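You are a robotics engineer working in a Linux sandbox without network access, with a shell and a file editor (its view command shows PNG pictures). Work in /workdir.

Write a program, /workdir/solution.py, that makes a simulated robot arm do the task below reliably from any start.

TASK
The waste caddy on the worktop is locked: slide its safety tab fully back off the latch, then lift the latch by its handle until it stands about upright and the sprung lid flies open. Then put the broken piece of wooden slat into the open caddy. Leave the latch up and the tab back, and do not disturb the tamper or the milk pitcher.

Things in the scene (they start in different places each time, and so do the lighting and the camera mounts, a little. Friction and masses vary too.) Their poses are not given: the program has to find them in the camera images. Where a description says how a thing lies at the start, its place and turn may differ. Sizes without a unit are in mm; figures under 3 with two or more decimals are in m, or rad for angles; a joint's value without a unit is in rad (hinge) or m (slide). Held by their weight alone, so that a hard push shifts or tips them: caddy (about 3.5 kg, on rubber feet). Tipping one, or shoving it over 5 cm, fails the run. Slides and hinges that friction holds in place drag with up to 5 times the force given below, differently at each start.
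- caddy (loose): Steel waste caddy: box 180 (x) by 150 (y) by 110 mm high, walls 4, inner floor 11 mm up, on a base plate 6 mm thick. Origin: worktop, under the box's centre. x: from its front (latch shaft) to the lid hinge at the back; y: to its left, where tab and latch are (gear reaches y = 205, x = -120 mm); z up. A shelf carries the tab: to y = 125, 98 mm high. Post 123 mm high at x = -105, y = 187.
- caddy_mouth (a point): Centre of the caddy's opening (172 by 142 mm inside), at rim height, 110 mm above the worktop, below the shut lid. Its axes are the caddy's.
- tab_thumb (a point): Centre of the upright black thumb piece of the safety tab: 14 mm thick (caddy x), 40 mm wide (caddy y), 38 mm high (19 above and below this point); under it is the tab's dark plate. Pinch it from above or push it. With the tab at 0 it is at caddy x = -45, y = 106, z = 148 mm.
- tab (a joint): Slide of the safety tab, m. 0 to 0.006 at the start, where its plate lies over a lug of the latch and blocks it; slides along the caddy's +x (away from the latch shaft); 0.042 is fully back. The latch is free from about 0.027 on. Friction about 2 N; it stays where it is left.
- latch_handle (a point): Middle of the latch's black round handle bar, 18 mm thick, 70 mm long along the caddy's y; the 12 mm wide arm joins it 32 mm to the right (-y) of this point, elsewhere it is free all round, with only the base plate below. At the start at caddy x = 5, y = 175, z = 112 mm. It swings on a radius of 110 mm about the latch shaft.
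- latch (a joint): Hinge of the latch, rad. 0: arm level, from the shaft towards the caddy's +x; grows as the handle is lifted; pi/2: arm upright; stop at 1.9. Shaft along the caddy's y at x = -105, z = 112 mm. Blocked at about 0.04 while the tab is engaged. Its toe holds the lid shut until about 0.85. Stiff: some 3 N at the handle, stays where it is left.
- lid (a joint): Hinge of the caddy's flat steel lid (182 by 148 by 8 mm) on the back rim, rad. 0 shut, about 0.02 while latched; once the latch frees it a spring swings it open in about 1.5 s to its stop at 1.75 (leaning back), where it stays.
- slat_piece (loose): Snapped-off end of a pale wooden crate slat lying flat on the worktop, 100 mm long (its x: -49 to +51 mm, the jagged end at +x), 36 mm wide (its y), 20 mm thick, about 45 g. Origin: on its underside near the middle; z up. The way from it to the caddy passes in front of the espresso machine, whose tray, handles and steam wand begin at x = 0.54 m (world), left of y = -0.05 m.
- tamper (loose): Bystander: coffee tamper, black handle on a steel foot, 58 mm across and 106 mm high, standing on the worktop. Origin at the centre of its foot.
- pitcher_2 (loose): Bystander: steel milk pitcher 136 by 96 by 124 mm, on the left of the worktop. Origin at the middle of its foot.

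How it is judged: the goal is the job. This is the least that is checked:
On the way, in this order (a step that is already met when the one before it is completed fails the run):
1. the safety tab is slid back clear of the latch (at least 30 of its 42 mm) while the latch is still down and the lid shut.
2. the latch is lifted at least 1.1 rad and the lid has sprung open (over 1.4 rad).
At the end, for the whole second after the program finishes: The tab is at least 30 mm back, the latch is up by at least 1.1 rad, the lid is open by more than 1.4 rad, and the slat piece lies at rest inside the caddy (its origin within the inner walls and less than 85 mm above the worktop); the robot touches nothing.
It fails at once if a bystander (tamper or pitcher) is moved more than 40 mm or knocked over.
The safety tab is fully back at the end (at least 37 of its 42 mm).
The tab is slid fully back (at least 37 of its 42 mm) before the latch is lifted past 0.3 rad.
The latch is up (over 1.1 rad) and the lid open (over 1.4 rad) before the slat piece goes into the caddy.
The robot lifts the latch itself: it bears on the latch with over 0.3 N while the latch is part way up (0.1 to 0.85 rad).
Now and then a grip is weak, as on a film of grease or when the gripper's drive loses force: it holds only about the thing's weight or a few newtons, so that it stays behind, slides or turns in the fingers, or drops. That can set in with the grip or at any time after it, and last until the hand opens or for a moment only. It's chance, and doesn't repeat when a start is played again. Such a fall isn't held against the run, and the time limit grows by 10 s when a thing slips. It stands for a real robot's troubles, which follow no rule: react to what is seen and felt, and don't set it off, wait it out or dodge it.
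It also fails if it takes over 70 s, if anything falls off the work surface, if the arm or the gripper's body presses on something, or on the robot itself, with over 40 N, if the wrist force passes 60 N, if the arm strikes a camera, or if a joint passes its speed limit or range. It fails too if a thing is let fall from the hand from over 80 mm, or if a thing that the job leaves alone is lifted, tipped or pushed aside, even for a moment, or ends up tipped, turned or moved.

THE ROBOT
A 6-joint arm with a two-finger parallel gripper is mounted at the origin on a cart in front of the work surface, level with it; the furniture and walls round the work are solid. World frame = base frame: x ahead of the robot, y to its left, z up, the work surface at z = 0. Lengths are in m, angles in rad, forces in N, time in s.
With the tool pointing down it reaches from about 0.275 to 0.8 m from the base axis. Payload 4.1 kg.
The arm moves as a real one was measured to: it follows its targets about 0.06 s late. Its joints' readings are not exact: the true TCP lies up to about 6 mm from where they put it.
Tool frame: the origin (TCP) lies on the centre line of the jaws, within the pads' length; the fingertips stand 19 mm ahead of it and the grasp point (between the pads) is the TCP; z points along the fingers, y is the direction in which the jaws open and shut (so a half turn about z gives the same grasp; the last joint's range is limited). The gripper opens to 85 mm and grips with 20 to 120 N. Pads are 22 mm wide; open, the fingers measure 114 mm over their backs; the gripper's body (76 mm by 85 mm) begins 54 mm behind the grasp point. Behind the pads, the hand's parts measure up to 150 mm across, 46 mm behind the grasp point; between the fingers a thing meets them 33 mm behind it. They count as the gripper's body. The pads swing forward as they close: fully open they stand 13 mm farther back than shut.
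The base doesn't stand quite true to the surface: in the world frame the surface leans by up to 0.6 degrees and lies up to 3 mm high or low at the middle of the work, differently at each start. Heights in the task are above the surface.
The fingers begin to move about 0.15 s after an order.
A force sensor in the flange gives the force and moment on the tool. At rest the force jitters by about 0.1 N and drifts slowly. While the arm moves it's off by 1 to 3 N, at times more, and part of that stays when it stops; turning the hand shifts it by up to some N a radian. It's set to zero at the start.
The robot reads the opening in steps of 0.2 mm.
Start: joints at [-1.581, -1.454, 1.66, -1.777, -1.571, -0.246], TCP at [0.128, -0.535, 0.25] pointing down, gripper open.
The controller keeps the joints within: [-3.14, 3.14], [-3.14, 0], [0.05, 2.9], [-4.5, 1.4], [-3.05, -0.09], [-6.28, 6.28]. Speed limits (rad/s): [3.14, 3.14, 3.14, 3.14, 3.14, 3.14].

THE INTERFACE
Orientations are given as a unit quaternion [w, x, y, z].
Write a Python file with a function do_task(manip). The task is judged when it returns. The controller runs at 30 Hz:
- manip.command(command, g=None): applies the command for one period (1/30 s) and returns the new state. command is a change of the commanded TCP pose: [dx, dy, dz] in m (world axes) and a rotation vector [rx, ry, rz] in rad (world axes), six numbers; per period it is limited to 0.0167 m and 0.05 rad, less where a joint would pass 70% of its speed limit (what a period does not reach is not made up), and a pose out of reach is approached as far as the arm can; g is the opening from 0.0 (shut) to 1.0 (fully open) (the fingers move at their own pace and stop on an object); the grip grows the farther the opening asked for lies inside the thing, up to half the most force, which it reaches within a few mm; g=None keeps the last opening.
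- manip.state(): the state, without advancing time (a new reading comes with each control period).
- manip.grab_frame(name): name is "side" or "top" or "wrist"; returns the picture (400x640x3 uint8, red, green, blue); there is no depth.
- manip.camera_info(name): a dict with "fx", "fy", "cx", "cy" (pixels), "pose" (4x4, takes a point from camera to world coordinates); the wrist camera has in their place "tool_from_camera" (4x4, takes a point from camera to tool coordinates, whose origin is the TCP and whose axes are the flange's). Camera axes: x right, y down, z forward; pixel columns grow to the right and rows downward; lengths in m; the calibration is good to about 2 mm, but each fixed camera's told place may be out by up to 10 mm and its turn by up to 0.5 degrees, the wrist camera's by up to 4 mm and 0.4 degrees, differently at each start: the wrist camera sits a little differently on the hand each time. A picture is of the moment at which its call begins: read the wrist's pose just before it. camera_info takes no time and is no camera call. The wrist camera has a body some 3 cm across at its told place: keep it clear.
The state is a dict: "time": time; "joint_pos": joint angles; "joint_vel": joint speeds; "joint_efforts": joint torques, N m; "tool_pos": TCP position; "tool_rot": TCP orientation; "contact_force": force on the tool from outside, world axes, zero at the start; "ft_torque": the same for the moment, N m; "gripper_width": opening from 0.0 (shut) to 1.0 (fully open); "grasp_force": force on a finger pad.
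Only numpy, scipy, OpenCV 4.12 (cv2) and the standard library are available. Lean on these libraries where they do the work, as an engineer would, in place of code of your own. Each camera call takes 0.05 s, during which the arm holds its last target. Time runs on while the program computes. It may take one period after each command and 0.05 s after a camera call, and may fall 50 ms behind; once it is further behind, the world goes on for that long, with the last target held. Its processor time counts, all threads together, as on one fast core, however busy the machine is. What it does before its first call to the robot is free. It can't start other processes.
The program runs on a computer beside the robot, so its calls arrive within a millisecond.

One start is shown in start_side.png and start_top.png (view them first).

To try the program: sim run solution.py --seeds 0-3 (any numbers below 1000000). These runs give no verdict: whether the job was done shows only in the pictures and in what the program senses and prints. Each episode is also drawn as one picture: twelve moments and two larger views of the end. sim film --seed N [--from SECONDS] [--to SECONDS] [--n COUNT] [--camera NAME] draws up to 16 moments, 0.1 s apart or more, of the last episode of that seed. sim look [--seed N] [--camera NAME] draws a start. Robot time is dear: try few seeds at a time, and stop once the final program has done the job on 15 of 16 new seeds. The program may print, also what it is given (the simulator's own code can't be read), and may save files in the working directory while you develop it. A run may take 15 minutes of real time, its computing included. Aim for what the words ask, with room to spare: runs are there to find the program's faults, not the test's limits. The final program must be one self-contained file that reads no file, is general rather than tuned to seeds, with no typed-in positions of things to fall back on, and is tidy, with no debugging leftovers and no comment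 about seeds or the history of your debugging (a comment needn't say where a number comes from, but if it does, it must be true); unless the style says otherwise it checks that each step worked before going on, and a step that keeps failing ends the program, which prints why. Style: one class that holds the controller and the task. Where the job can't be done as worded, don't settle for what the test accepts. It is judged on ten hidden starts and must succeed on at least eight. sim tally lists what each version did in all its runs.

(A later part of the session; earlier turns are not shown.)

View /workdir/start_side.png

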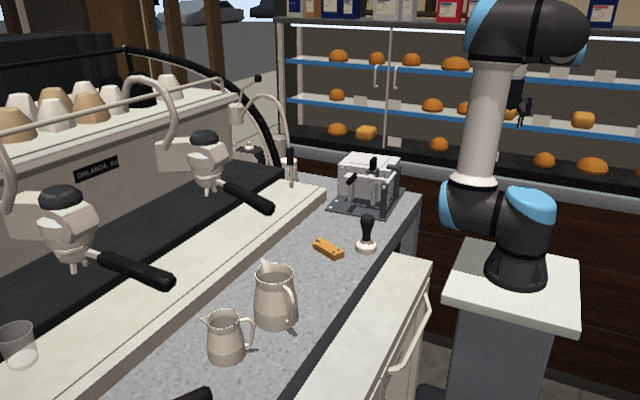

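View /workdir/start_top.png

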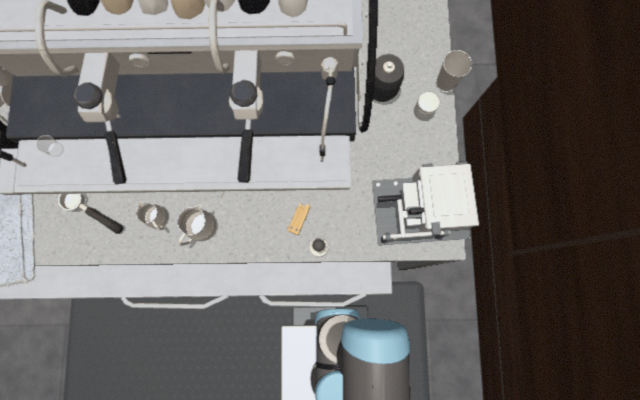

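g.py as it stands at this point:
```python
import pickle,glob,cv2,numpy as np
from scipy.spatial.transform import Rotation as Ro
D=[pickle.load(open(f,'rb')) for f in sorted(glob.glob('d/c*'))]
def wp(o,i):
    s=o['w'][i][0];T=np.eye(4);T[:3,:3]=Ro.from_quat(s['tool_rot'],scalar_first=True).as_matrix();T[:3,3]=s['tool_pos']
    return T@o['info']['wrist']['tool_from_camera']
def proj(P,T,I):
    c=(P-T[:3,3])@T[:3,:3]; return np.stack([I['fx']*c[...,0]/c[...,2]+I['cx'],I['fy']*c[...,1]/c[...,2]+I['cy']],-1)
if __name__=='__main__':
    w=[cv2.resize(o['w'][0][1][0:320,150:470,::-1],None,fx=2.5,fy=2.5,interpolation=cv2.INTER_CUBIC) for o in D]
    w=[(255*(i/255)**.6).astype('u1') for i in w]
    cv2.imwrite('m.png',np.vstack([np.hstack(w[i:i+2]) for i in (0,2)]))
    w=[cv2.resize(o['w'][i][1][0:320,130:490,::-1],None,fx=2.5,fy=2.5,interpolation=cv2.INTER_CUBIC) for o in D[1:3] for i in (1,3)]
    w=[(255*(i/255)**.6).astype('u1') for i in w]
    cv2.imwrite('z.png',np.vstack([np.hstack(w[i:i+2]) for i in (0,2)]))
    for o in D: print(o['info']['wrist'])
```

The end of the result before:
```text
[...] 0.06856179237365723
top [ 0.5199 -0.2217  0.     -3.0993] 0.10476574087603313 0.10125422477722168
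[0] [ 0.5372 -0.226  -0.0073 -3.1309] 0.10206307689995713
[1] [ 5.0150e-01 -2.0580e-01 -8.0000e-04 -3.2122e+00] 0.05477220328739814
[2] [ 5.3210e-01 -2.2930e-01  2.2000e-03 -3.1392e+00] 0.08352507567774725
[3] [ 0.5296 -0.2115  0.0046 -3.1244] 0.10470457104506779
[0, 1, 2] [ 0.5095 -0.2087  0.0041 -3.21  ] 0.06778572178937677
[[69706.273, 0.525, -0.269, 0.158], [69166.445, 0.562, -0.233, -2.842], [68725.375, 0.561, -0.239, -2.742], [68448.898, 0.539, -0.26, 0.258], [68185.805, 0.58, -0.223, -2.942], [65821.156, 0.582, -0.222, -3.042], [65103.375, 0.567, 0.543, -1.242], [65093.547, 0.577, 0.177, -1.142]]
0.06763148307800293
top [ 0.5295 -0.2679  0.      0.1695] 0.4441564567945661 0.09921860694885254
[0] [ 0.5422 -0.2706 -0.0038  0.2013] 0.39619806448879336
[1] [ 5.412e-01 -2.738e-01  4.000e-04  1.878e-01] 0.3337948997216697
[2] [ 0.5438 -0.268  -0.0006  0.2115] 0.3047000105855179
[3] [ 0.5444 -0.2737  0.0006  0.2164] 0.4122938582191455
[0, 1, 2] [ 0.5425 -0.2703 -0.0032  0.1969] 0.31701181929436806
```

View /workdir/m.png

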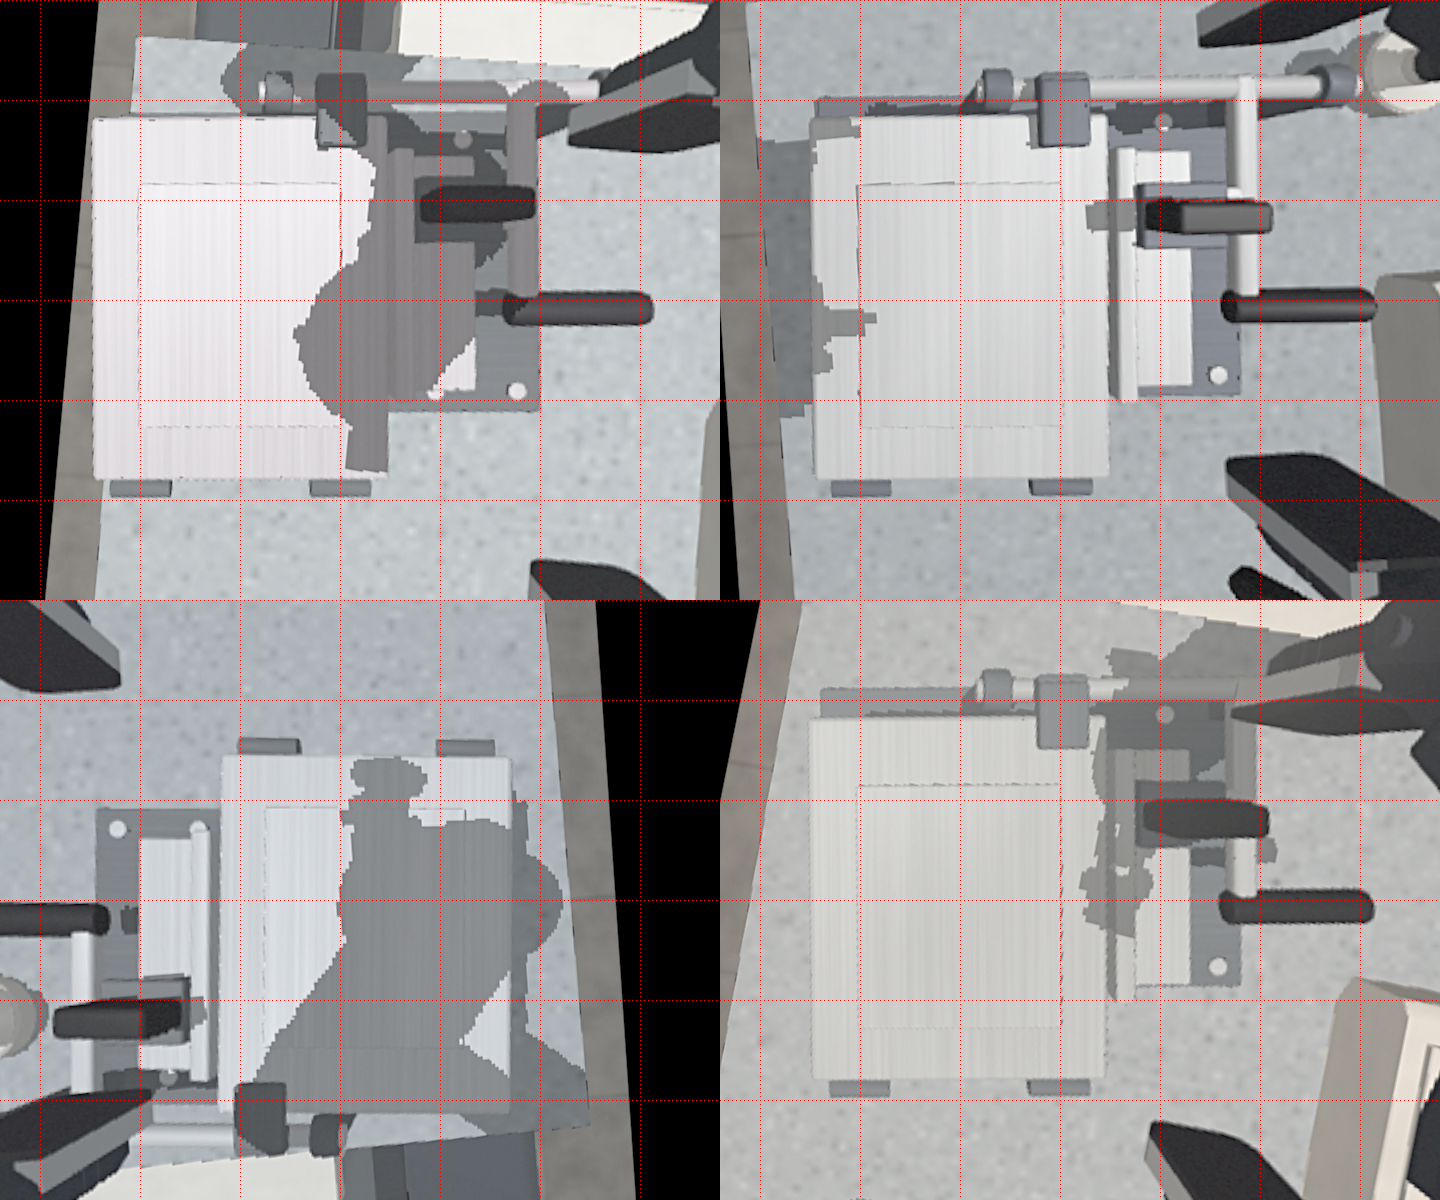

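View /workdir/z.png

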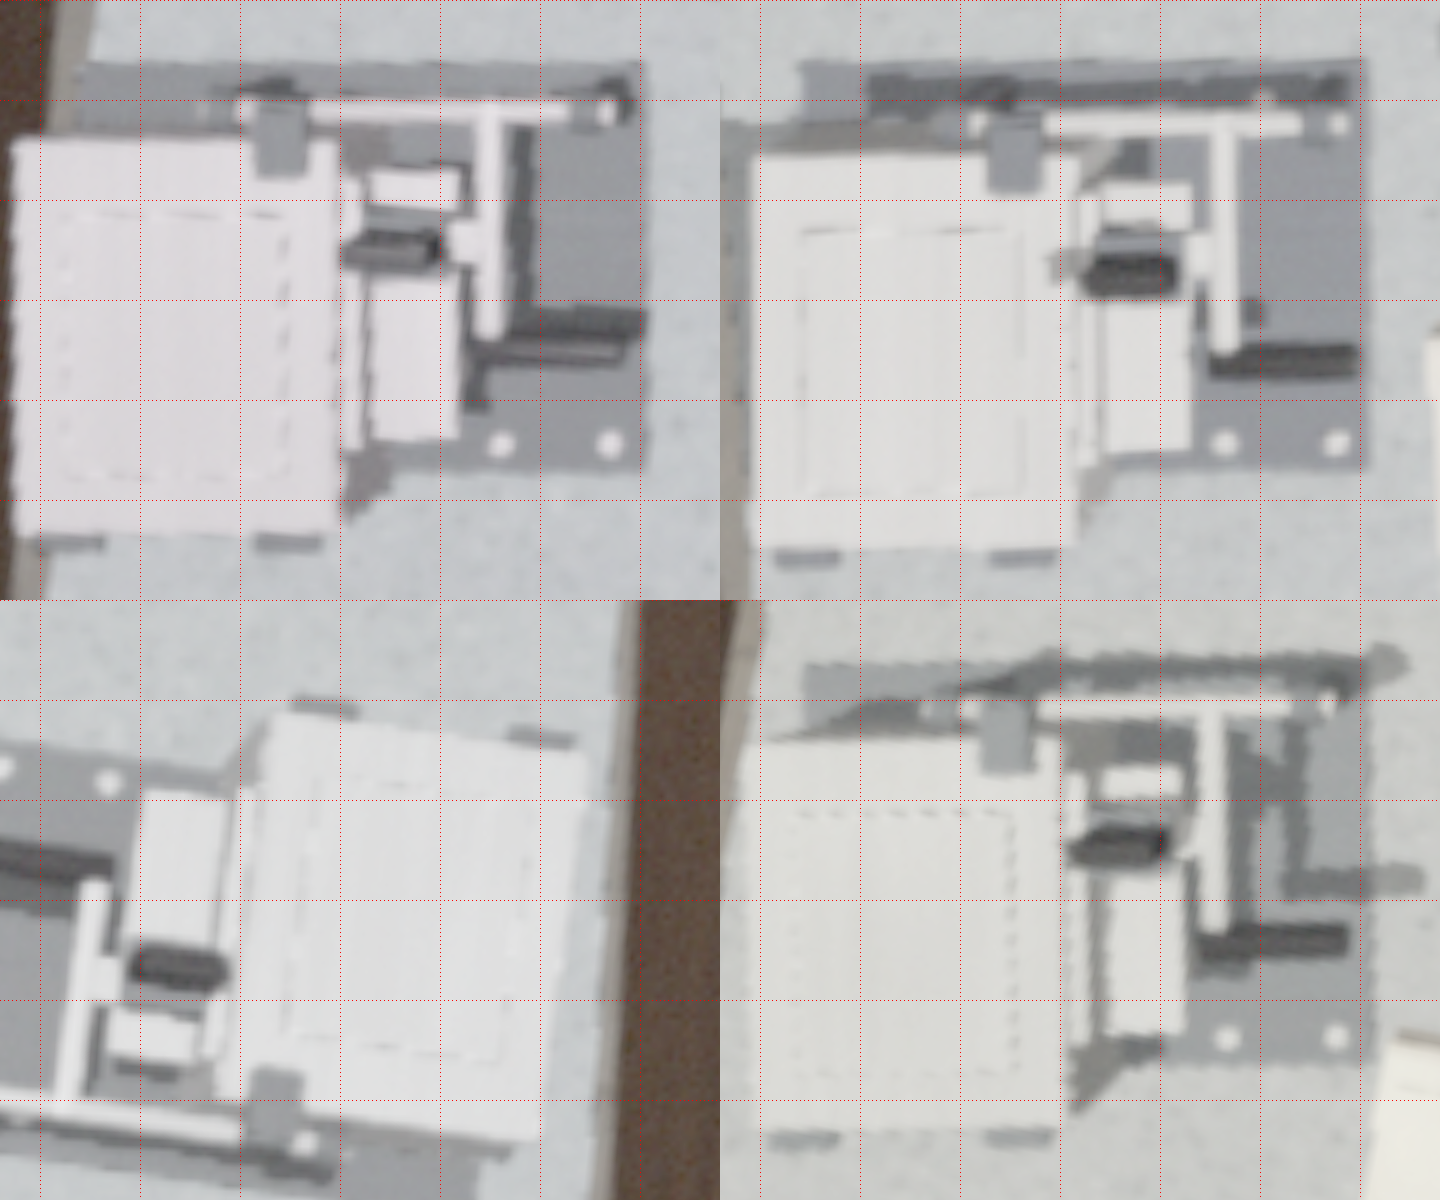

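```bash
cd /workdir; cat > solution.py <<'E'
"""Unlock the waste caddy, lift its latch and put the broken slat into it.

The top camera finds the things roughly; the wrist camera measures them and
checks each step; the wrist force ends or steers every move that makes contact.
Units are m, rad, N and s, except for the caddy's shapes, which are in mm.
"""
from itertools import product
from types import SimpleNamespace

import cv2
import numpy as np
from scipy.optimize import least_squares
from scipy.spatial.transform import Rotation

DT = 1 / 30
UP = np.array([0.0, 0.0, 1.0])
ATTEMPTS = 4

# The robot
MAX_OPENING = 0.085
FINGERTIP = 0.019           # ahead of the TCP, fingers shut
SHUT_HALF_WIDTH = 0.0145    # from the TCP to the back of a shut finger
REACH = (0.275, 0.8)
TRAVEL_Z = 0.285            # the fingertips clear the upright latch
BUMP_FORCE = 15.0           # ends a move that should touch nothing

# The caddy's state is a vector: its place, its turn and its three joints.
X, Y, Z, YAW, TAB, LATCH, LID = range(7)
JOINT_RANGE = {TAB: (0.0, 0.046), LATCH: (0.0, 1.9), LID: (0.0, 1.8)}
PIVOT = {LATCH: np.array([-0.105, 0.0, 0.112]), LID: np.array([0.092, 0.0, 0.114])}
THUMB = np.array([-0.045, 0.106, 0.148])
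THUMB_HALF = 0.007
TAB_TRAVEL = 0.042
TAB_BACK = 0.039
HANDLE = np.array([0.005, 0.180, 0.112])    # where the bar is gripped
HANDLE_RADIUS = 0.009
LATCH_RADIUS = 0.110
LATCH_UP = 1.4
LID_OPEN = 1.5
MOUTH_HALF = np.array([0.086, 0.071])
FLOOR_Z, RIM_Z = 0.011, 0.110

# Parts seen in pictures: shape, x, y and z range, joint, shade against the
# surroundings (-1 darker, +1 lighter, 0 either). Rods lie along y.
CADDY_PARTS = [
    ("box", (-92, 90), (-74, 74), (111, 118), LID, 0),          # lid
    ("rod", (86, 98), (-65, -35), (108, 120), None, -1),        # lid hinges
    ("rod", (86, 98), (35, 65), (108, 120), None, -1),
    ("box", (-52, -38), (86, 126), (129, 167), TAB, -1),        # thumb piece
    ("rod", (-4, 14), (140, 210), (103, 121), LATCH, -1),       # handle
    ("box", (-99, -4), (137, 149), (107, 117), LATCH, 1),       # latch arm
    ("box", (-112, -77), (38, 63), (122, 130), LATCH, -1),      # toe
    ("rod", (-111, -99), (66, 178), (106, 118), None, 1),       # shaft
    ("box", (-119, 85), (-78, 203), (3, 6), None, -1),          # base plate
]

SLAT_LENGTH, SLAT_WIDTH, SLAT_THICKNESS = 0.100, 0.036, 0.020
WOOD_HSV = ((10, 70, 50), (30, 255, 255))
MACHINE_X, MACHINE_Y = 0.54, -0.05


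class CaddyTask:
    def __init__(self, manip):
        self.manip = manip
        self.state = manip.state()
        self.pos = np.array(self.state["tool_pos"])     # commanded pose
        self.rot = Rotation.from_quat(self.state["tool_rot"], scalar_first=True)
        self.opening = MAX_OPENING
        self.force_zero = np.zeros(3)
        self.caddy = None

    # ------------------------------------------------------------------ task

    def run(self):
        self.find_caddy()
        self.repeat("the tab is not fully back", self.slide_tab)
        self.repeat("the latch is not up with the lid open", self.lift_latch)
        self.repeat("the slat is not in the caddy", self.stow_slat)
        if self.caddy[TAB] < TAB_BACK or not self.caddy_is_open():
            raise RuntimeError("the tab, the latch or the lid has moved again")

    def repeat(self, trouble, step):
        for attempt in range(ATTEMPTS):
            if step(attempt):
                return
            self.say(trouble)
        raise RuntimeError(f"{trouble} after {ATTEMPTS} attempts")

    def say(self, text):
        print(f"{self.state['time']:5.1f} s  {text}")

    def find_caddy(self):
        top = self.view("top")
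        fits = [self.fit_caddy([top], guess, [X, Y, YAW], (4, 2))
                for guess in self.caddy_guesses(top)]
        self.caddy = max(fits, key=lambda fit: self.match(top, fit))
        views = []
        for point in ((0.0, 0.08, 0.30), (-0.06, 0.12, 0.26)):
            self.travel(self.on_caddy(point), self.caddy_rot())
            views.append(self.view("wrist"))
        self.caddy = self.align(views[0], self.caddy)
        self.caddy = self.fit_caddy(views, self.caddy, [X, Y, Z, YAW, TAB, LATCH], (6, 4, 2))
        quality = self.match(views[0], self.caddy)
        self.say(f"caddy at {self.caddy[:3].round(3)}, turned {self.caddy[YAW]:.2f}, match {quality:.2f}")
        if quality < 0.2:
            raise RuntimeError("the caddy was not found")

    def inspect_caddy(self, height):
        """Look down on the caddy and read its joints; returns the view."""
        self.opening = MAX_OPENING
        self.travel(self.on_caddy((-0.03, 0.125, height)), self.caddy_rot())
        view = self.view("wrist")
        caddy = self.caddy.copy()
        for joint, limits in JOINT_RANGE.items():
            trials = np.tile(caddy, (47, 1))
            trials[:, joint] = np.linspace(*limits, len(trials))
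            caddy = max(trials, key=lambda trial: self.match(view, trial, [joint]))
        self.caddy = self.fit_caddy([view], caddy, [X, Y, YAW, TAB, LATCH], (4, 2))
        self.say("tab {:.4f} m, latch {:.2f} rad, lid {:.2f} rad".format(*self.caddy[TAB:]))
        return view

    def caddy_is_open(self):
        return self.caddy[LATCH] > LATCH_UP and self.caddy[LID] > LID_OPEN

    def slide_tab(self, attempt):
        """Push the thumb piece with shut fingers until the end stop is felt."""
        back = self.caddy_axis(X)
        touch = self.on_caddy(THUMB + (-THUMB_HALF - SHUT_HALF_WIDTH, 0, FINGERTIP - 0.005))
        start = touch + (self.caddy[TAB] - 0.012) * back
        self.opening = 0.0
        self.move(start + 0.05 * UP, self.caddy_rot())
        self.wait_for_fingers()
        if self.probe(start, speed=0.08, limit=6.0):
            self.tare()
            drag = [0.0]
            limit = 14.0 + attempt
            while (slid := (self.pos - touch) @ back) < TAB_TRAVEL + 0.012:
                push = -self.force() @ back
                if slid < TAB_TRAVEL - 0.010:
                    drag.append(push)
                    speed = 0.025
                else:
                    limit = min(limit, np.median(drag[-8:]) + 4.0 + 2 * attempt)
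                    speed = 0.010
                if push > limit:
                    break
                self.step(self.pos + speed * DT * back)
            self.hold(0.1)
            self.move(self.pos - 0.008 * back)
        self.move(self.pos + 0.05 * UP)
        self.inspect_caddy(0.27)
        return self.caddy[TAB] >= TAB_BACK

    def lift_latch(self, attempt):
        """Pinch the handle from above and swing it upright."""
        grip = self.on_caddy(self.articulate(HANDLE, LATCH, self.caddy)) - 0.008 * UP
        self.opening = 0.045
        self.move(np.r_[grip[:2], max(self.pos[2], grip[2] + 0.06)], self.caddy_rot())
        self.move(grip + 0.05 * UP)
        if self.probe(grip, speed=0.08, limit=6.0):
            self.tare()
            if self.pinch(2 * HANDLE_RADIUS, squeeze=0.002 + 0.001 * attempt):
                self.swing_latch()
            self.opening = 0.045
            self.wait_for_fingers()
        self.move(np.r_[self.pos[:2], 0.33])
        self.inspect_caddy(0.33)
        return self.caddy_is_open()

    def swing_latch(self):
        """Lead the handle round its shaft, yielding to forces across the arc."""
        back, side = self.caddy_axis(X), self.caddy_axis(Y)
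        angle, rate = self.caddy[LATCH], 0.0
        held = self.width()
        while angle < np.pi / 2:
            outward = np.cos(angle) * back + np.sin(angle) * UP
            along = np.cos(angle) * UP - np.sin(angle) * back
            force = self.force()
            if abs(self.width() - held) > 0.006:
                self.say("the handle slipped from the fingers")
                return
            if np.linalg.norm(force) > 30.0:
                self.say("the latch resists too much")
                return
            rate = min(rate + 0.6 * DT, 0.4, 0.08 + 1.5 * (np.pi / 2 - angle))
            across = np.array([force @ outward, force @ side])
            across -= np.clip(across, -2.0, 2.0)
            velocity = LATCH_RADIUS * rate * along + 0.0006 * across @ [outward, side]
            velocity += HANDLE_RADIUS * rate * UP       # the bar rolls down a pad
            self.step(self.pos + velocity * DT)
            angle += rate * DT
        self.hold(0.15)

    def stow_slat(self, attempt):
        if self.pick_slat() and self.carry_slat():
            self.lower_slat()
        self.opening = max(self.opening, 0.05)
        self.move(np.r_[self.pos[:2], max(self.pos[2], TRAVEL_Z)])
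        self.travel(self.on_caddy((-0.01, 0.07, TRAVEL_Z)), self.caddy_rot())
        inside = self.slat_in_caddy(self.view("wrist"))
        if inside:
            self.inspect_caddy(0.33)
        return inside

    def pick_slat(self):
        slat = self.find_slat()
        rot = self.slat_rot(slat)
        self.opening = slat.width + 0.024
        self.travel(np.r_[slat.centre[:2], 0.2], rot)
        self.move(slat.centre + 0.05 * UP)
        self.probe(slat.centre - 0.015 * UP, speed=0.025, limit=4.0)
        self.move(self.pos + 0.006 * UP)
        self.tare()
        return self.pinch(slat.width, squeeze=0.008)

    def carry_slat(self):
        held = self.width()

        def lost():
            return self.width() < held - 0.008

        over_mouth = self.on_caddy((0.0, 0.0, TRAVEL_Z))
        return (self.move(np.r_[self.pos[:2], TRAVEL_Z], stop=lost)
                and self.move(over_mouth, self.caddy_rot(), stop=lost))

    def lower_slat(self):
        self.move(self.on_caddy((0.0, 0.0, RIM_Z + 0.05)))
        if self.probe(self.on_caddy((0.0, 0.0, FLOOR_Z + 0.04)), speed=0.08, limit=5.0):
            self.probe(self.on_caddy((0.0, 0.0, FLOOR_Z)), speed=0.025, limit=4.0)
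        self.move(self.pos + 0.002 * UP)
        self.opening = self.width() + 0.014
        self.wait_for_fingers()

    def find_slat(self):
        slat = self.slat_blob(self.view("top"), SLAT_THICKNESS / 2)
        if slat is None:
            raise RuntimeError("the slat was not found")
        rot = self.slat_rot(slat)
        self.opening = MAX_OPENING
        self.travel(np.r_[slat.centre[:2], TRAVEL_Z], rot)
        self.travel(np.r_[slat.centre[:2], 0.2], rot)
        slat = self.slat_blob(self.view("wrist"), SLAT_THICKNESS / 2)
        slat.width = SLAT_WIDTH
        return slat

    def slat_rot(self, slat):
        """The grasp across the slat that keeps the camera from the pitcher and the machine."""
        axis = slat.axis if slat.axis[1] < 0 else -slat.axis
        if slat.centre[0] + 0.075 * axis[0] > MACHINE_X - 0.04 and axis[0] > 0:
            axis = -axis
        return self.down(np.arctan2(axis[1], axis[0]))

    # ---------------------------------------------------------------- motion

    @staticmethod
    def down(heading):
        """The tool pointing down, its camera on the side given by the heading."""
        return Rotation.from_euler("xz", [np.pi, heading])

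    def caddy_rot(self):
        """Jaws along the caddy's x, camera to the caddy's right."""
        return self.down(self.caddy[YAW] - np.pi / 2)

    def step(self, pos, rot=None):
        rot = self.rot if rot is None else rot
        change = np.r_[pos - self.pos, (rot * self.rot.inv()).as_rotvec()]
        self.state = self.manip.command(change, min(self.opening / MAX_OPENING, 1.0))
        self.pos, self.rot = np.array(pos), rot

    def hold(self, seconds):
        for _ in range(round(seconds / DT)):
            self.step(self.pos)

    def move(self, pos, rot=None, speed=0.3, stop=None):
        """A smooth straight move; False if stop() ended it early."""
        start, start_rot = self.pos, self.rot
        turn = np.zeros(3) if rot is None else (rot * start_rot.inv()).as_rotvec()
        distance = np.linalg.norm(pos - start)
        seconds = max(1.5 * distance / speed, np.sqrt(6 * distance / 1.5),
                      1.5 * np.linalg.norm(turn) / 1.4, 0.2)
        for u in np.linspace(0, 1, int(np.ceil(seconds / DT)) + 1)[1:]:
            share = u * u * (3 - 2 * u)
            self.step(start + share * (pos - start), Rotation.from_rotvec(share * turn) * start_rot)
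            if stop and stop():
                return False
        return True

    def travel(self, pos, rot):
        """Move through free space and come to rest."""
        self.move(pos, rot)
        self.hold(0.25)
        if np.linalg.norm(self.state["tool_pos"] - self.pos) > 0.005:
            raise RuntimeError(f"the arm cannot reach {self.pos.round(3)}")

    def probe(self, pos, speed, limit):
        """Move at a steady speed; False if a force over the limit stopped the move."""
        self.tare()
        start = self.pos
        distance = np.linalg.norm(pos - start)
        direction = (pos - start) / distance
        for gone in np.linspace(0, distance, int(np.ceil(distance / speed / DT)) + 1)[1:]:
            self.step(start + gone * direction)
            if -self.force() @ direction > limit or np.linalg.norm(self.force()) > 2 * limit:
                self.step(np.array(self.state["tool_pos"]))
                return False
        return True

    def tare(self):
        self.hold(0.2)
        self.force_zero = np.array(self.state["contact_force"])

    def force(self):
        return self.state["contact_force"] - self.force_zero

    def width(self):
        return self.state["gripper_width"] * MAX_OPENING

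    def wait_for_fingers(self):
        self.hold(0.25)
        for _ in range(45):
            before = self.width()
            self.hold(2 * DT)
            if abs(self.width() - before) < 0.0003:
                return

    def pinch(self, size, squeeze):
        """Close on a thing, letting it centre the jaws; True if it is held."""
        jaws = self.rot.apply([0.0, 1.0, 0.0])
        for _ in range(round(1.4 / DT)):
            speed = 0.08 if self.opening > size + 0.012 else 0.025
            self.opening = max(self.opening - speed * DT, size - squeeze)
            push = self.force() @ jaws
            self.step(self.pos + 0.0012 * (push - np.clip(push, -1.0, 1.0)) * DT * jaws)
        return self.state["grasp_force"] > 3.0

    # ------------------------------------------------------- caddy geometry

    def caddy_axis(self, axis):
        return Rotation.from_euler("z", self.caddy[YAW]).as_matrix()[:, axis]

    def on_caddy(self, points, caddy=None):
        """From the caddy's frame to the world."""
        caddy = self.caddy if caddy is None else caddy
        return Rotation.from_rotvec(caddy[YAW] * UP).apply(points) + caddy[:3]

    @staticmethod
    def articulate(points, joint, caddy):
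        """Where the points of a part are in the caddy's frame, given its joint."""
        if joint is None:
            return points
        if joint == TAB:
            return points + (caddy[TAB], 0.0, 0.0)
        angle = caddy[LID] if joint == LID else -caddy[LATCH]
        return Rotation.from_rotvec([0.0, angle, 0.0]).apply(points - PIVOT[joint]) + PIVOT[joint]

    @staticmethod
    def corners(shape, x, y, z):
        if shape == "box":
            return np.array(list(product(x, y, z))) / 1000
        ring = np.exp(2j * np.pi * np.arange(16) / 16) * (x[1] - x[0]) / 2
        ring += np.mean(x) + 1j * np.mean(z)
        return np.array([(p.real, end, p.imag) for p in ring for end in y]) / 1000

    # ---------------------------------------------------------------- vision

    def view(self, name):
        """A picture with its camera's pose and its log-brightness gradient."""
        info = self.manip.camera_info(name)
        if name == "wrist":
            state = self.manip.state()
            tool = np.eye(4)
            tool[:3, :3] = Rotation.from_quat(state["tool_rot"], scalar_first=True).as_matrix()
            tool[:3, 3] = state["tool_pos"]
            pose = tool @ info["tool_from_camera"]
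        else:
            pose = np.array(info["pose"])
        image = self.manip.grab_frame(name)
        light = np.log(cv2.cvtColor(image, cv2.COLOR_RGB2GRAY).astype(np.float32) + 10)
        smooth = cv2.GaussianBlur(light, (0, 0), 0.8)
        gradient = np.dstack([cv2.Sobel(smooth, -1, 1, 0), cv2.Sobel(smooth, -1, 0, 1)]) / 3
        return SimpleNamespace(image=image, light=light, gradient=gradient,
                               eye=pose[:3, 3], axes=pose[:3, :3],
                               focal=np.array([info["fx"], info["fy"]]),
                               centre=np.array([info["cx"], info["cy"]]))

    @staticmethod
    def project(view, points):
        local = (points - view.eye) @ view.axes
        return local[..., :2] / np.maximum(local[..., 2:], 0.01) * view.focal + view.centre

    @staticmethod
    def unproject(view, pixels, height):
        rays = np.c_[(pixels - view.centre) / view.focal, np.ones(len(pixels))] @ view.axes.T
        return view.eye + rays * (height - view.eye[2]) / rays[:, 2:]

    @staticmethod
    def sample(image, pixels):
        return cv2.remap(image, pixels.astype(np.float32), None, cv2.INTER_LINEAR,
                         borderMode=cv2.BORDER_CONSTANT)

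    def caddy_guesses(self, view, count=8):
        """Likely caddy states, by matching its light and dark gear over the workspace."""
        cell, half, height = 0.004, 48, PIVOT[LATCH][2]
        xs, ys = np.arange(0.0, 1.0, cell), np.arange(-0.9, 0.9, cell)
        grid = np.stack(np.meshgrid(xs, ys, [height], indexing="ij"), -1)[:, :, 0]
        detail = np.clip(view.light - cv2.GaussianBlur(view.light, (0, 0), 4), -0.4, 0.4)
        plan = self.sample(detail, self.project(view, grid))
        middle = np.array([0.0, 0.06, 0.0])
        found = []
        for yaw in np.arange(-np.pi, np.pi, 0.06):
            turn = Rotation.from_rotvec(yaw * UP)
            template = np.zeros((2 * half + 1, 2 * half + 1), np.float32)
            for _, x, y, z, _, shade in CADDY_PARTS:
                if shade and z[0] > 100:
                    points = turn.apply(self.corners("box", x, y, z) - middle)
                    pixels = np.round(points[:, 1::-1] / cell + half).astype(np.int32)
                    cv2.fillConvexPoly(template, cv2.convexHull(pixels), shade)
            _, score, _, (j, i) = cv2.minMaxLoc(cv2.matchTemplate(plan, template, cv2.TM_CCORR))
            origin = np.array([xs[i + half], ys[j + half], 0.0]) - turn.apply(middle)
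            found.append((score, np.r_[origin, yaw, 0.003, 0.0, 0.02]))
        found.sort(key=lambda entry: -entry[0])
        return [guess for _, guess in found[:count]]

    def outlines(self, view, caddy, joints=None):
        """Per part: points on its silhouette, their outward normals in the picture, joint, shade."""
        result = []
        for shape, x, y, z, joint, shade in CADDY_PARTS:
            if joints is not None and joint not in joints:
                continue
            corners = self.corners(shape, x, y, z)
            pixels = self.project(view, self.on_caddy(self.articulate(corners, joint, caddy), caddy))
            hull = cv2.convexHull(pixels.astype(np.float32), returnPoints=False)[:, 0]
            hull = np.r_[hull, hull[0]]
            lengths = np.linalg.norm(np.diff(corners[hull], axis=0), axis=1)
            marks = np.r_[0.0, np.cumsum(lengths)]
            spots = np.arange(0.001, marks[-1], 0.003 if joint in (TAB, LATCH) else 0.006)
            points = np.column_stack([np.interp(spots, marks, c) for c in corners[hull].T])
            edges = np.diff(pixels[hull], axis=0)[np.searchsorted(marks, spots) - 1]
            normals = edges[:, ::-1] * (1, -1) / np.linalg.norm(edges, axis=1, keepdims=True)
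            result.append((points, normals, joint, shade))
        return result

    def outline_pixels(self, view, outlines, caddy):
        points = np.vstack([self.articulate(points, joint, caddy) for points, _, joint, _ in outlines])
        return self.project(view, self.on_caddy(points, caddy))

    def edge_strength(self, view, outlines, pixels):
        """0 to 1 for each of the pixels (trials, points, 2): is the expected edge there?"""
        normals = np.vstack([part[1] for part in outlines])
        shades = np.concatenate([np.full(len(part[0]), part[3]) for part in outlines])
        gradient = self.sample(view.gradient, pixels)
        across = (gradient * normals).sum(-1)
        along = np.abs((gradient * normals[:, ::-1] * (1, -1)).sum(-1))
        strength = np.maximum(np.where(shades, -shades * across, np.abs(across)) - along, 0)
        return strength / (strength + 0.2)

    def match(self, view, caddy, joints=None):
        outlines = self.outlines(view, caddy, joints)
        pixels = self.outline_pixels(view, outlines, caddy)
        return self.edge_strength(view, outlines, pixels[None]).mean()

    def align(self, view, caddy):
        """The best match among small shifts and turns of the caddy."""
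        outlines = self.outlines(view, caddy)
        shifts = np.arange(-0.03, 0.031, 0.002)
        trials = np.tile(caddy, (len(shifts) ** 2 * 5, 1))
        trials[:, [X, Y, YAW]] += list(product(shifts, shifts, np.linspace(-0.04, 0.04, 5)))
        pixels = np.array([self.outline_pixels(view, outlines, trial) for trial in trials])
        return trials[self.edge_strength(view, outlines, pixels).mean(1).argmax()]

    def fit_caddy(self, views, caddy, free, reaches):
        """Pull the outlines onto the edges found within each reach (pixels) in turn."""
        unit = np.diag([0.001, 0.001, 0.001, 0.01, 0.001, 0.01, 0.01])[free]
        for reach in reaches:
            offsets = np.arange(-reach, reach + 0.1, 0.25)
            targets = []
            for view in views:
                outlines = self.outlines(view, caddy)
                normals = np.vstack([part[1] for part in outlines])
                pixels = self.outline_pixels(view, outlines, caddy)
                strength = self.edge_strength(view, outlines, pixels + offsets[:, None, None] * normals)
                edges = pixels + offsets[strength.argmax(0), None] * normals
                targets.append((view, outlines, edges, normals * strength.max(0)[:, None]))

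            def misfit(change):
                trial = caddy + change @ unit
                return np.concatenate(
                    [((self.outline_pixels(view, outlines, trial) - edges) * weights).sum(1)
                     for view, outlines, edges, weights in targets] + [0.1 * change])

            fit = least_squares(misfit, np.zeros(len(free)), loss="cauchy", f_scale=reach / 5, max_nfev=8)
            caddy = caddy + fit.x @ unit
        return caddy

    def wood_outlines(self, view):
        mask = cv2.inRange(cv2.cvtColor(view.image, cv2.COLOR_RGB2HSV), *WOOD_HSV)
        mask = cv2.morphologyEx(mask, cv2.MORPH_OPEN, np.ones((3, 3), np.uint8))
        contours, _ = cv2.findContours(mask, cv2.RETR_EXTERNAL, cv2.CHAIN_APPROX_NONE)
        return [contour[:, 0] for contour in contours if len(contour) > 12]

    def slat_blob(self, view, height):
        """The wood-coloured patch within reach that is most like the slat, or None."""
        best = None
        for contour in self.wood_outlines(view):
            points = self.unproject(view, contour, height)[:, :2].astype(np.float32)
            centre, (a, b), degrees = cv2.minAreaRect(points * 1000)
            angle = np.radians(degrees if a > b else degrees + 90)
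            blob = SimpleNamespace(centre=np.r_[np.array(centre) / 1000, height],
                                   axis=np.array([np.cos(angle), np.sin(angle), 0.0]),
                                   length=max(a, b) / 1000, width=min(a, b) / 1000)
            blob.misfit = abs(blob.length - SLAT_LENGTH) + 2 * abs(blob.width - SLAT_WIDTH)
            if REACH[0] < np.linalg.norm(blob.centre[:2]) < REACH[1] and blob.misfit < 0.08:
                if best is None or blob.misfit < best.misfit:
                    best = blob
        return best

    def slat_in_caddy(self, view):
        slat = self.slat_blob(view, self.caddy[Z] + FLOOR_Z + SLAT_THICKNESS / 2)
        if slat is None:
            return False
        offset = [(slat.centre - self.caddy[:3]) @ self.caddy_axis(axis) for axis in (X, Y)]
        return bool(np.all(np.abs(offset) < MOUTH_HALF))


def do_task(manip):
    task = CaddyTask(manip)
    try:
        task.run()
        task.say("done")
    except RuntimeError as error:
        task.say(f"giving up: {error}")
E
cat > off.py <<'E'
from g import *
import solution as S,time
np.set_printoptions(precision=4,suppress=True)
class M:
    def __init__(s,o): s.o=o;s.i=0
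    def state(s): return s.o['w'][s.i][0]
    def camera_info(s,n): return s.o['info'][n]
    def grab_frame(s,n): return s.o['w'][s.i][1] if n=='wrist' else s.o[n]
def draw(t,v,c,k=2):
    im=cv2.resize((255*(v.image[...,::-1]/255)**.6).astype('u1'),None,fx=k,fy=k,interpolation=cv2.INTER_CUBIC)
    for p in t.outline_pixels(v,t.outlines(v,c),c): cv2.circle(im,tuple(((p+.5)*k-.5).round().astype(int)),1,(0,0,255),-1)
    return im
if __name__=='__main__':
  out=[]
  for o in D:
    m=M(o);t=S.CaddyTask(m);t0=time.process_time();top=t.view('top')
    G=t.caddy_guesses(top);print(time.process_time()-t0)
    F=[t.fit_caddy([top],g,[0,1,3],(4,2)) for g in G]
    print([(round(f[3],2),round(t.match(top,f),2)) for f in F]);c=max(F,key=lambda f:t.match(top,f));print(c,time.process_time()-t0)
    V=[]
    for i in range(6): m.i=i;V.append(t.view('wrist'))
    for sel in ([0],[1],[2],[3],[0,2]):
        t0=time.process_time();a=t.align(V[sel[0]],c);t1=time.process_time();a=t.fit_caddy([V[i] for i in sel],a,[0,1,2,3,4,5],(6,4,2));print(sel,a,round(t.match(V[sel[0]],a),2),round(t1-t0,2),round(time.process_time()-t1,2))
    out.append(draw(t,V[0],a,2.5)[:800,375:1175])
    for v in (top,V[4],V[5]): print(t.slat_blob(v,.01))
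  cv2.imwrite('m.png',np.vstack([np.hstack(out[i:i+2]) for i in (0,2)]))
E
python3 off.py
```

View /workdir/m.png

```text
0.12711091699999988
[(np.float64(0.08), np.float64(0.46)), (np.float64(0.08), np.float64(0.46)), (np.float64(0.08), np.float64(0.46)), (np.float64(-1.7), np.float64(0.15)), (np.float64(-1.59), np.float64(0.14)), (np.float64(-1.86), np.float64(0.13)), (np.float64(-1.78), np.float64(0.14)), (np.float64(-0.05), np.float64(0.13))]
[ 0.5089 -0.3271  0.      0.0754  0.003   0.      0.02  ] 0.2491308739999999
[0] [ 0.5111 -0.3141 -0.005   0.0889 -0.0011 -0.0422  0.02  ] 0.42 0.64 0.03
[1] [ 0.5128 -0.3146 -0.0016  0.0945 -0.0009 -0.0492  0.02  ] 0.33 0.53 0.03
[2] [ 0.5111 -0.3144 -0.0026  0.0922  0.0008  0.0191  0.02  ] 0.37 0.5 0.03
[3] [ 0.5112 -0.3138 -0.0033  0.094   0.002   0.0204  0.02  ] 0.39 0.5 0.03
[0, 2] [ 0.5113 -0.3141 -0.0033  0.0935 -0.0006  0.0199  0.02  ] 0.38 0.54 0.05
namespace(centre=array([0.4743, 0.1595, 0.01  ]), axis=array([0.9834, 0.1815, 0.    ]), length=0.09877938079833984, width=0.03493925094604492, misfit=0.0033421173095703194)
namespace(centre=array([0.4738, 0.1715, 0.01  ]), axis=array([0.9822, 0.1878, 0.    ]), length=0.10606967163085937, width=0.03681745147705078, misfit=0.007704574584960933)
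namespace(centre=array([0.4742, 0.1723, 0.01  ]), axis=array([0.981 , 0.1939, 0.    ]), length=0.10426367950439454, width=0.04077145004272461, misfit=0.013806579589843757)
0.10883640199999967
[(np.float64(-0.08), np.float64(0.49)), (np.float64(-0.08), np.float64(0.49)), (np.float64(-0.07), np.float64(0.49)), (np.float64(-0.08), np.float64(0.49)), (np.float64(-1.77), np.float64(0.18)), (np.float64(-1.7), np.float64(0.16)), (np.float64(-0.06), np.float64(0.46)), (np.float64(-1.77), np.float64(0.18))]
[ 0.5437 -0.2852  0.     -0.0749  0.003   0.      0.02  ] 0.22017503499999957
[0] [ 0.5362 -0.2789 -0.0068 -0.0639  0.0025 -0.0115  0.02  ] 0.44 0.5 0.03
[1] [ 0.5374 -0.2804 -0.0031 -0.0643  0.0014 -0.0453  0.02  ] 0.33 0.51 0.03
[2] [ 0.5377 -0.2783 -0.0079 -0.0563  0.0039  0.0368  0.02  ] 0.33 0.52 0.03
[3] [ 0.542  -0.2798 -0.0057 -0.0455  0.0067  0.0381  0.02  ] 0.3 0.6 0.03
[0, 2] [ 0.5365 -0.2787 -0.0064 -0.0602  0.003   0.0244  0.02  ] 0.42 0.51 0.05
namespace(centre=array([0.4887, 0.1622, 0.01  ]), axis=array([-0.7496,  0.6619,  0.    ]), length=0.10028684997558594, width=0.038402240753173826, misfit=0.005091331481933595)
namespace(centre=array([0.4809, 0.1639, 0.01  ]), axis=array([-0.755 ,  0.6557,  0.    ]), length=0.10343492889404297, width=0.040575916290283204, misfit=0.012586761474609381)
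namespace(centre=array([0.4752, 0.1665, 0.01  ]), axis=array([-0.7547,  0.6561,  0.    ]), length=0.10220166015625, width=0.04186862945556641, misfit=0.013938919067382816)
0.11085122199999997
[(np.float64(-0.1), np.float64(0.45)), (np.float64(-0.1), np.float64(0.45)), (np.float64(-0.1), np.float64(0.45)), (np.float64(-1.79), np.float64(0.15)), (np.float64(-1.79), np.float64(0.15)), (np.float64(-1.75), np.float64(0.13)), (np.float64(-1.69), np.float64(0.14)), (np.float64(-1.85), np.float64(0.14))]
[ 0.4924 -0.2764  0.     -0.1024  0.003   0.      0.02  ] 0.22708701699999967
[0] [ 0.4905 -0.2692  0.0013 -0.0736  0.0041 -0.0338  0.02  ] 0.4 0.52 0.03
[1] [ 0.4912 -0.2699  0.001  -0.0741  0.0036 -0.0373  0.02  ] 0.31 0.51 0.03
[2] [ 0.4903 -0.2681 -0.0003 -0.0821  0.0037 -0.0059  0.02  ] 0.31 0.59 0.03
[3] [ 0.4927 -0.2705  0.0003 -0.0785  0.0066  0.0206  0.02  ] 0.38 0.51 0.03
[0, 2] [ 0.49   -0.2687  0.0004 -0.0771  0.0043 -0.0238  0.02  ] 0.4 0.51 0.05
namespace(centre=array([0.4431, 0.1196, 0.01  ]), axis=array([-0.9233,  0.3841,  0.    ]), length=0.0972774658203125, width=0.036063488006591794, misfit=0.0028495101928710936)
namespace(centre=array([0.4411, 0.1226, 0.01  ]), axis=array([-0.9371,  0.349 ,  0.    ]), length=0.10532311248779297, width=0.037331607818603514, misfit=0.007986328124999997)
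namespace(centre=array([0.4364, 0.1265, 0.01  ]), axis=array([-0.9374,  0.3483,  0.    ]), length=0.10330255126953125, width=0.04025781631469726, misfit=0.011818183898925777)
0.11150717599999993
[(np.float64(0.19), np.float64(0.45)), (np.float64(0.19), np.float64(0.45)), (np.float64(0.19), np.float64(0.45)), (np.float64(0.19), np.float64(0.45)), (np.float64(-1.74), np.float64(0.14)), (np.float64(0.18), np.float64(0.45)), (np.float64(-1.78), np.float64(0.14)), (np.float64(-1.67), np.float64(0.13))]
[ 0.5307 -0.2655  0.      0.1882  0.003   0.      0.02  ] 0.23005879100000115
[0] [ 0.5432 -0.2712 -0.0039  0.1989  0.0007 -0.0075  0.02  ] 0.34 0.62 0.03
[1] [ 0.5439 -0.2729  0.0015  0.1972  0.0003 -0.0396  0.02  ] 0.31 0.53 0.03
[2] [ 0.5446 -0.2701 -0.0042  0.2061  0.0025  0.0327  0.02  ] 0.27 0.52 0.03
[3] [ 0.5439 -0.2746 -0.0012  0.2122  0.0041  0.0214  0.02  ] 0.33 0.51 0.03
[0, 2] [ 0.5433 -0.2707 -0.0027  0.202   0.0012  0.0067  0.02  ] 0.32 0.61 0.05
namespace(centre=array([0.4723, 0.2821, 0.01  ]), axis=array([-0.9979,  0.0652,  0.    ]), length=0.09858367919921875, width=0.03704100799560547, misfit=0.0034983367919921987)
namespace(centre=array([0.4798, 0.2713, 0.01  ]), axis=array([-0.9988,  0.0481,  0.    ]), length=0.10622102355957032, width=0.04247122573852539, misfit=0.019163475036621094)
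namespace(centre=array([0.4805, 0.2768, 0.01  ]), axis=array([-0.9989,  0.0466,  0.    ]), length=0.1032496337890625, width=0.04693093490600586, misfit=0.025111503601074225)
```

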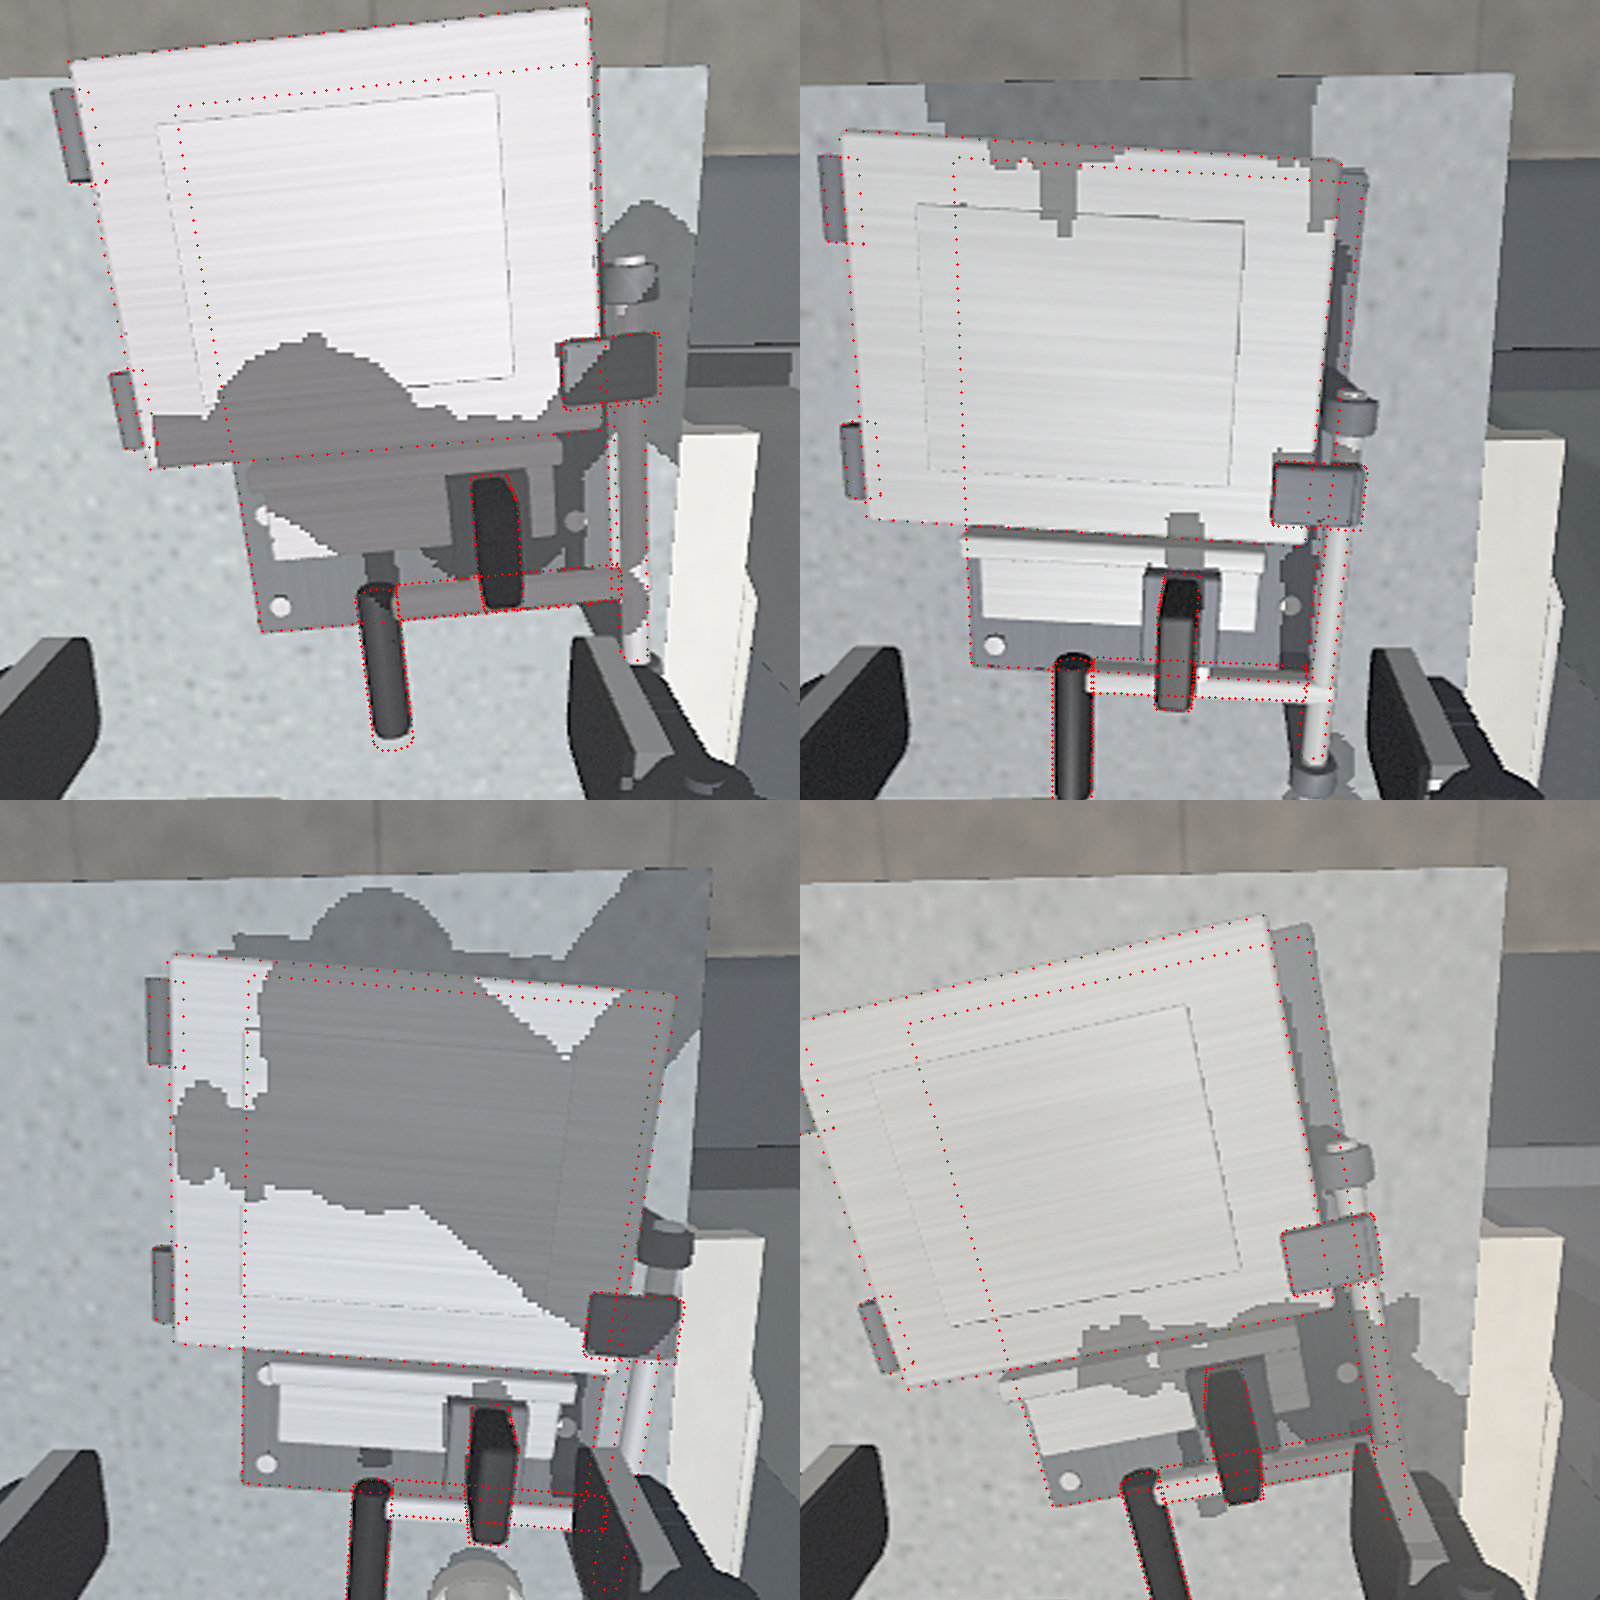

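```bash
cd /workdir; sed -i 's/\[X, Y, Z, YAW, TAB, LATCH\], (6, 4, 2)/[X, Y, Z, YAW, TAB], (6, 4, 2)/; s/(-4, 14), (140, 210)/(-4, 14), (139, 208)/' solution.py
cat > wrap.txt <<'E'

import pickle,sys,time
class Dev(CaddyTask):
    def __init__(s,m): s.log=[];s.views=[];super().__init__(m)
    def step(s,pos,rot=None):
        super().step(pos,rot);f=sys._getframe(1);n=[]
        while f and len(n)<4: n.append(f.f_code.co_name);f=f.f_back
        s.log.append((s.state['time'],n,s.pos.copy(),s.state['tool_pos'],s.force(),s.width(),s.opening,s.state['grasp_force'],None if s.caddy is None else s.caddy.copy(),s.state['ft_torque']))
    def view(s,n):
        v=super().view(n);s.views.append((s.state['time'],n,sys._getframe(1).f_code.co_name,{k:x for k,x in vars(v).items()},len(s.log)));return v
def do_task(m):
    t=Dev(m)
    try: t.run();t.say('done')
    except RuntimeError as e: t.say(f'giving up: {e}')
    finally:
        for v in t.views: v[3].pop('light',0);v[3].pop('gradient',0)
        key='%.4f'%m.camera_info('top')['pose'][0][3]+'_%.4f'%m.camera_info('top')['pose'][1][3]
        print('key',key);pickle.dump((t.log,t.views,t.caddy),open(f'd/r{key}.pkl','wb'))
E
cat > dev.sh <<'E'
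cat solution.py $2 wrap.txt > dev.py; sim run dev.py --seeds $1
E
cat > show.py <<'E'
import pickle,sys,numpy as np,cv2
from scipy.spatial.transform import Rotation as Ro
np.set_printoptions(precision=1,suppress=True,linewidth=200)
log,views,c=pickle.load(open(f'd/r{sys.argv[1]}.pkl','rb'))
k=int(sys.argv[2]);names=sys.argv[3:]
for i,(t,n,p,tp,f,w,o,g,c,tq) in enumerate(log):
    if i%k==0 and c is not None and any(x in n[:2] for x in names):
        R=Ro.from_euler('z',-c[3]);print('%.2f %-12s'%(t,n[0]),R.apply(p-c[:3])*1000,R.apply(tp-p)*1000,'F',R.apply(f),'w %.1f %.1f g %.1f'%(w*1000,o*1000,g))
ims=[cv2.putText(v[3]['image'][...,::-1].copy(),'%.1f %s'%(v[0],v[2]),(5,20),0,.6,(0,0,255),2) for v in views]
while len(ims)%3: ims.append(0*ims[0])
cv2.imwrite('m.png',np.vstack([np.hstack(ims[i:i+3]) for i in range(0,len(ims),3)]))
E
sh dev.sh 0
```

```text
seed 0: ran (38.24 s, 0.91 s of it while the program computed)
  peaks (forces smoothed over 0.04 s; joint_speed as a share of its limit): {'wrist_N': 20.36, 'joint_speed': 0.26}
  printed:
      4.0 s  caddy at [ 0.491 -0.269  0.001], turned -0.08, match 0.38
     11.1 s  tab 0.0420 m, latch -0.00 rad, lid 0.00 rad
     21.7 s  tab 0.0405 m, latch 1.55 rad, lid 0.31 rad
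     21.7 s  the latch is not up with the lid open
     27.9 s  tab 0.0391 m, latch 1.59 rad, lid 0.00 rad
     27.9 s  the latch is not up with the lid open
     33.7 s  tab 0.0398 m, latch 1.43 rad, lid 0.00 rad
     33.7 s  the latch is not up with the lid open
     36.9 s  tab 0.0396 m, latch 1.43 rad, lid 0.00 rad
     36.9 s  the latch is not up with the lid open
     36.9 s  giving up: the latch is not up with the lid open after 4 attempts
    key 0.2752_0.0523
seed 0 drawn, picture: /workdir/pics/film_6_0.png
1 run
```

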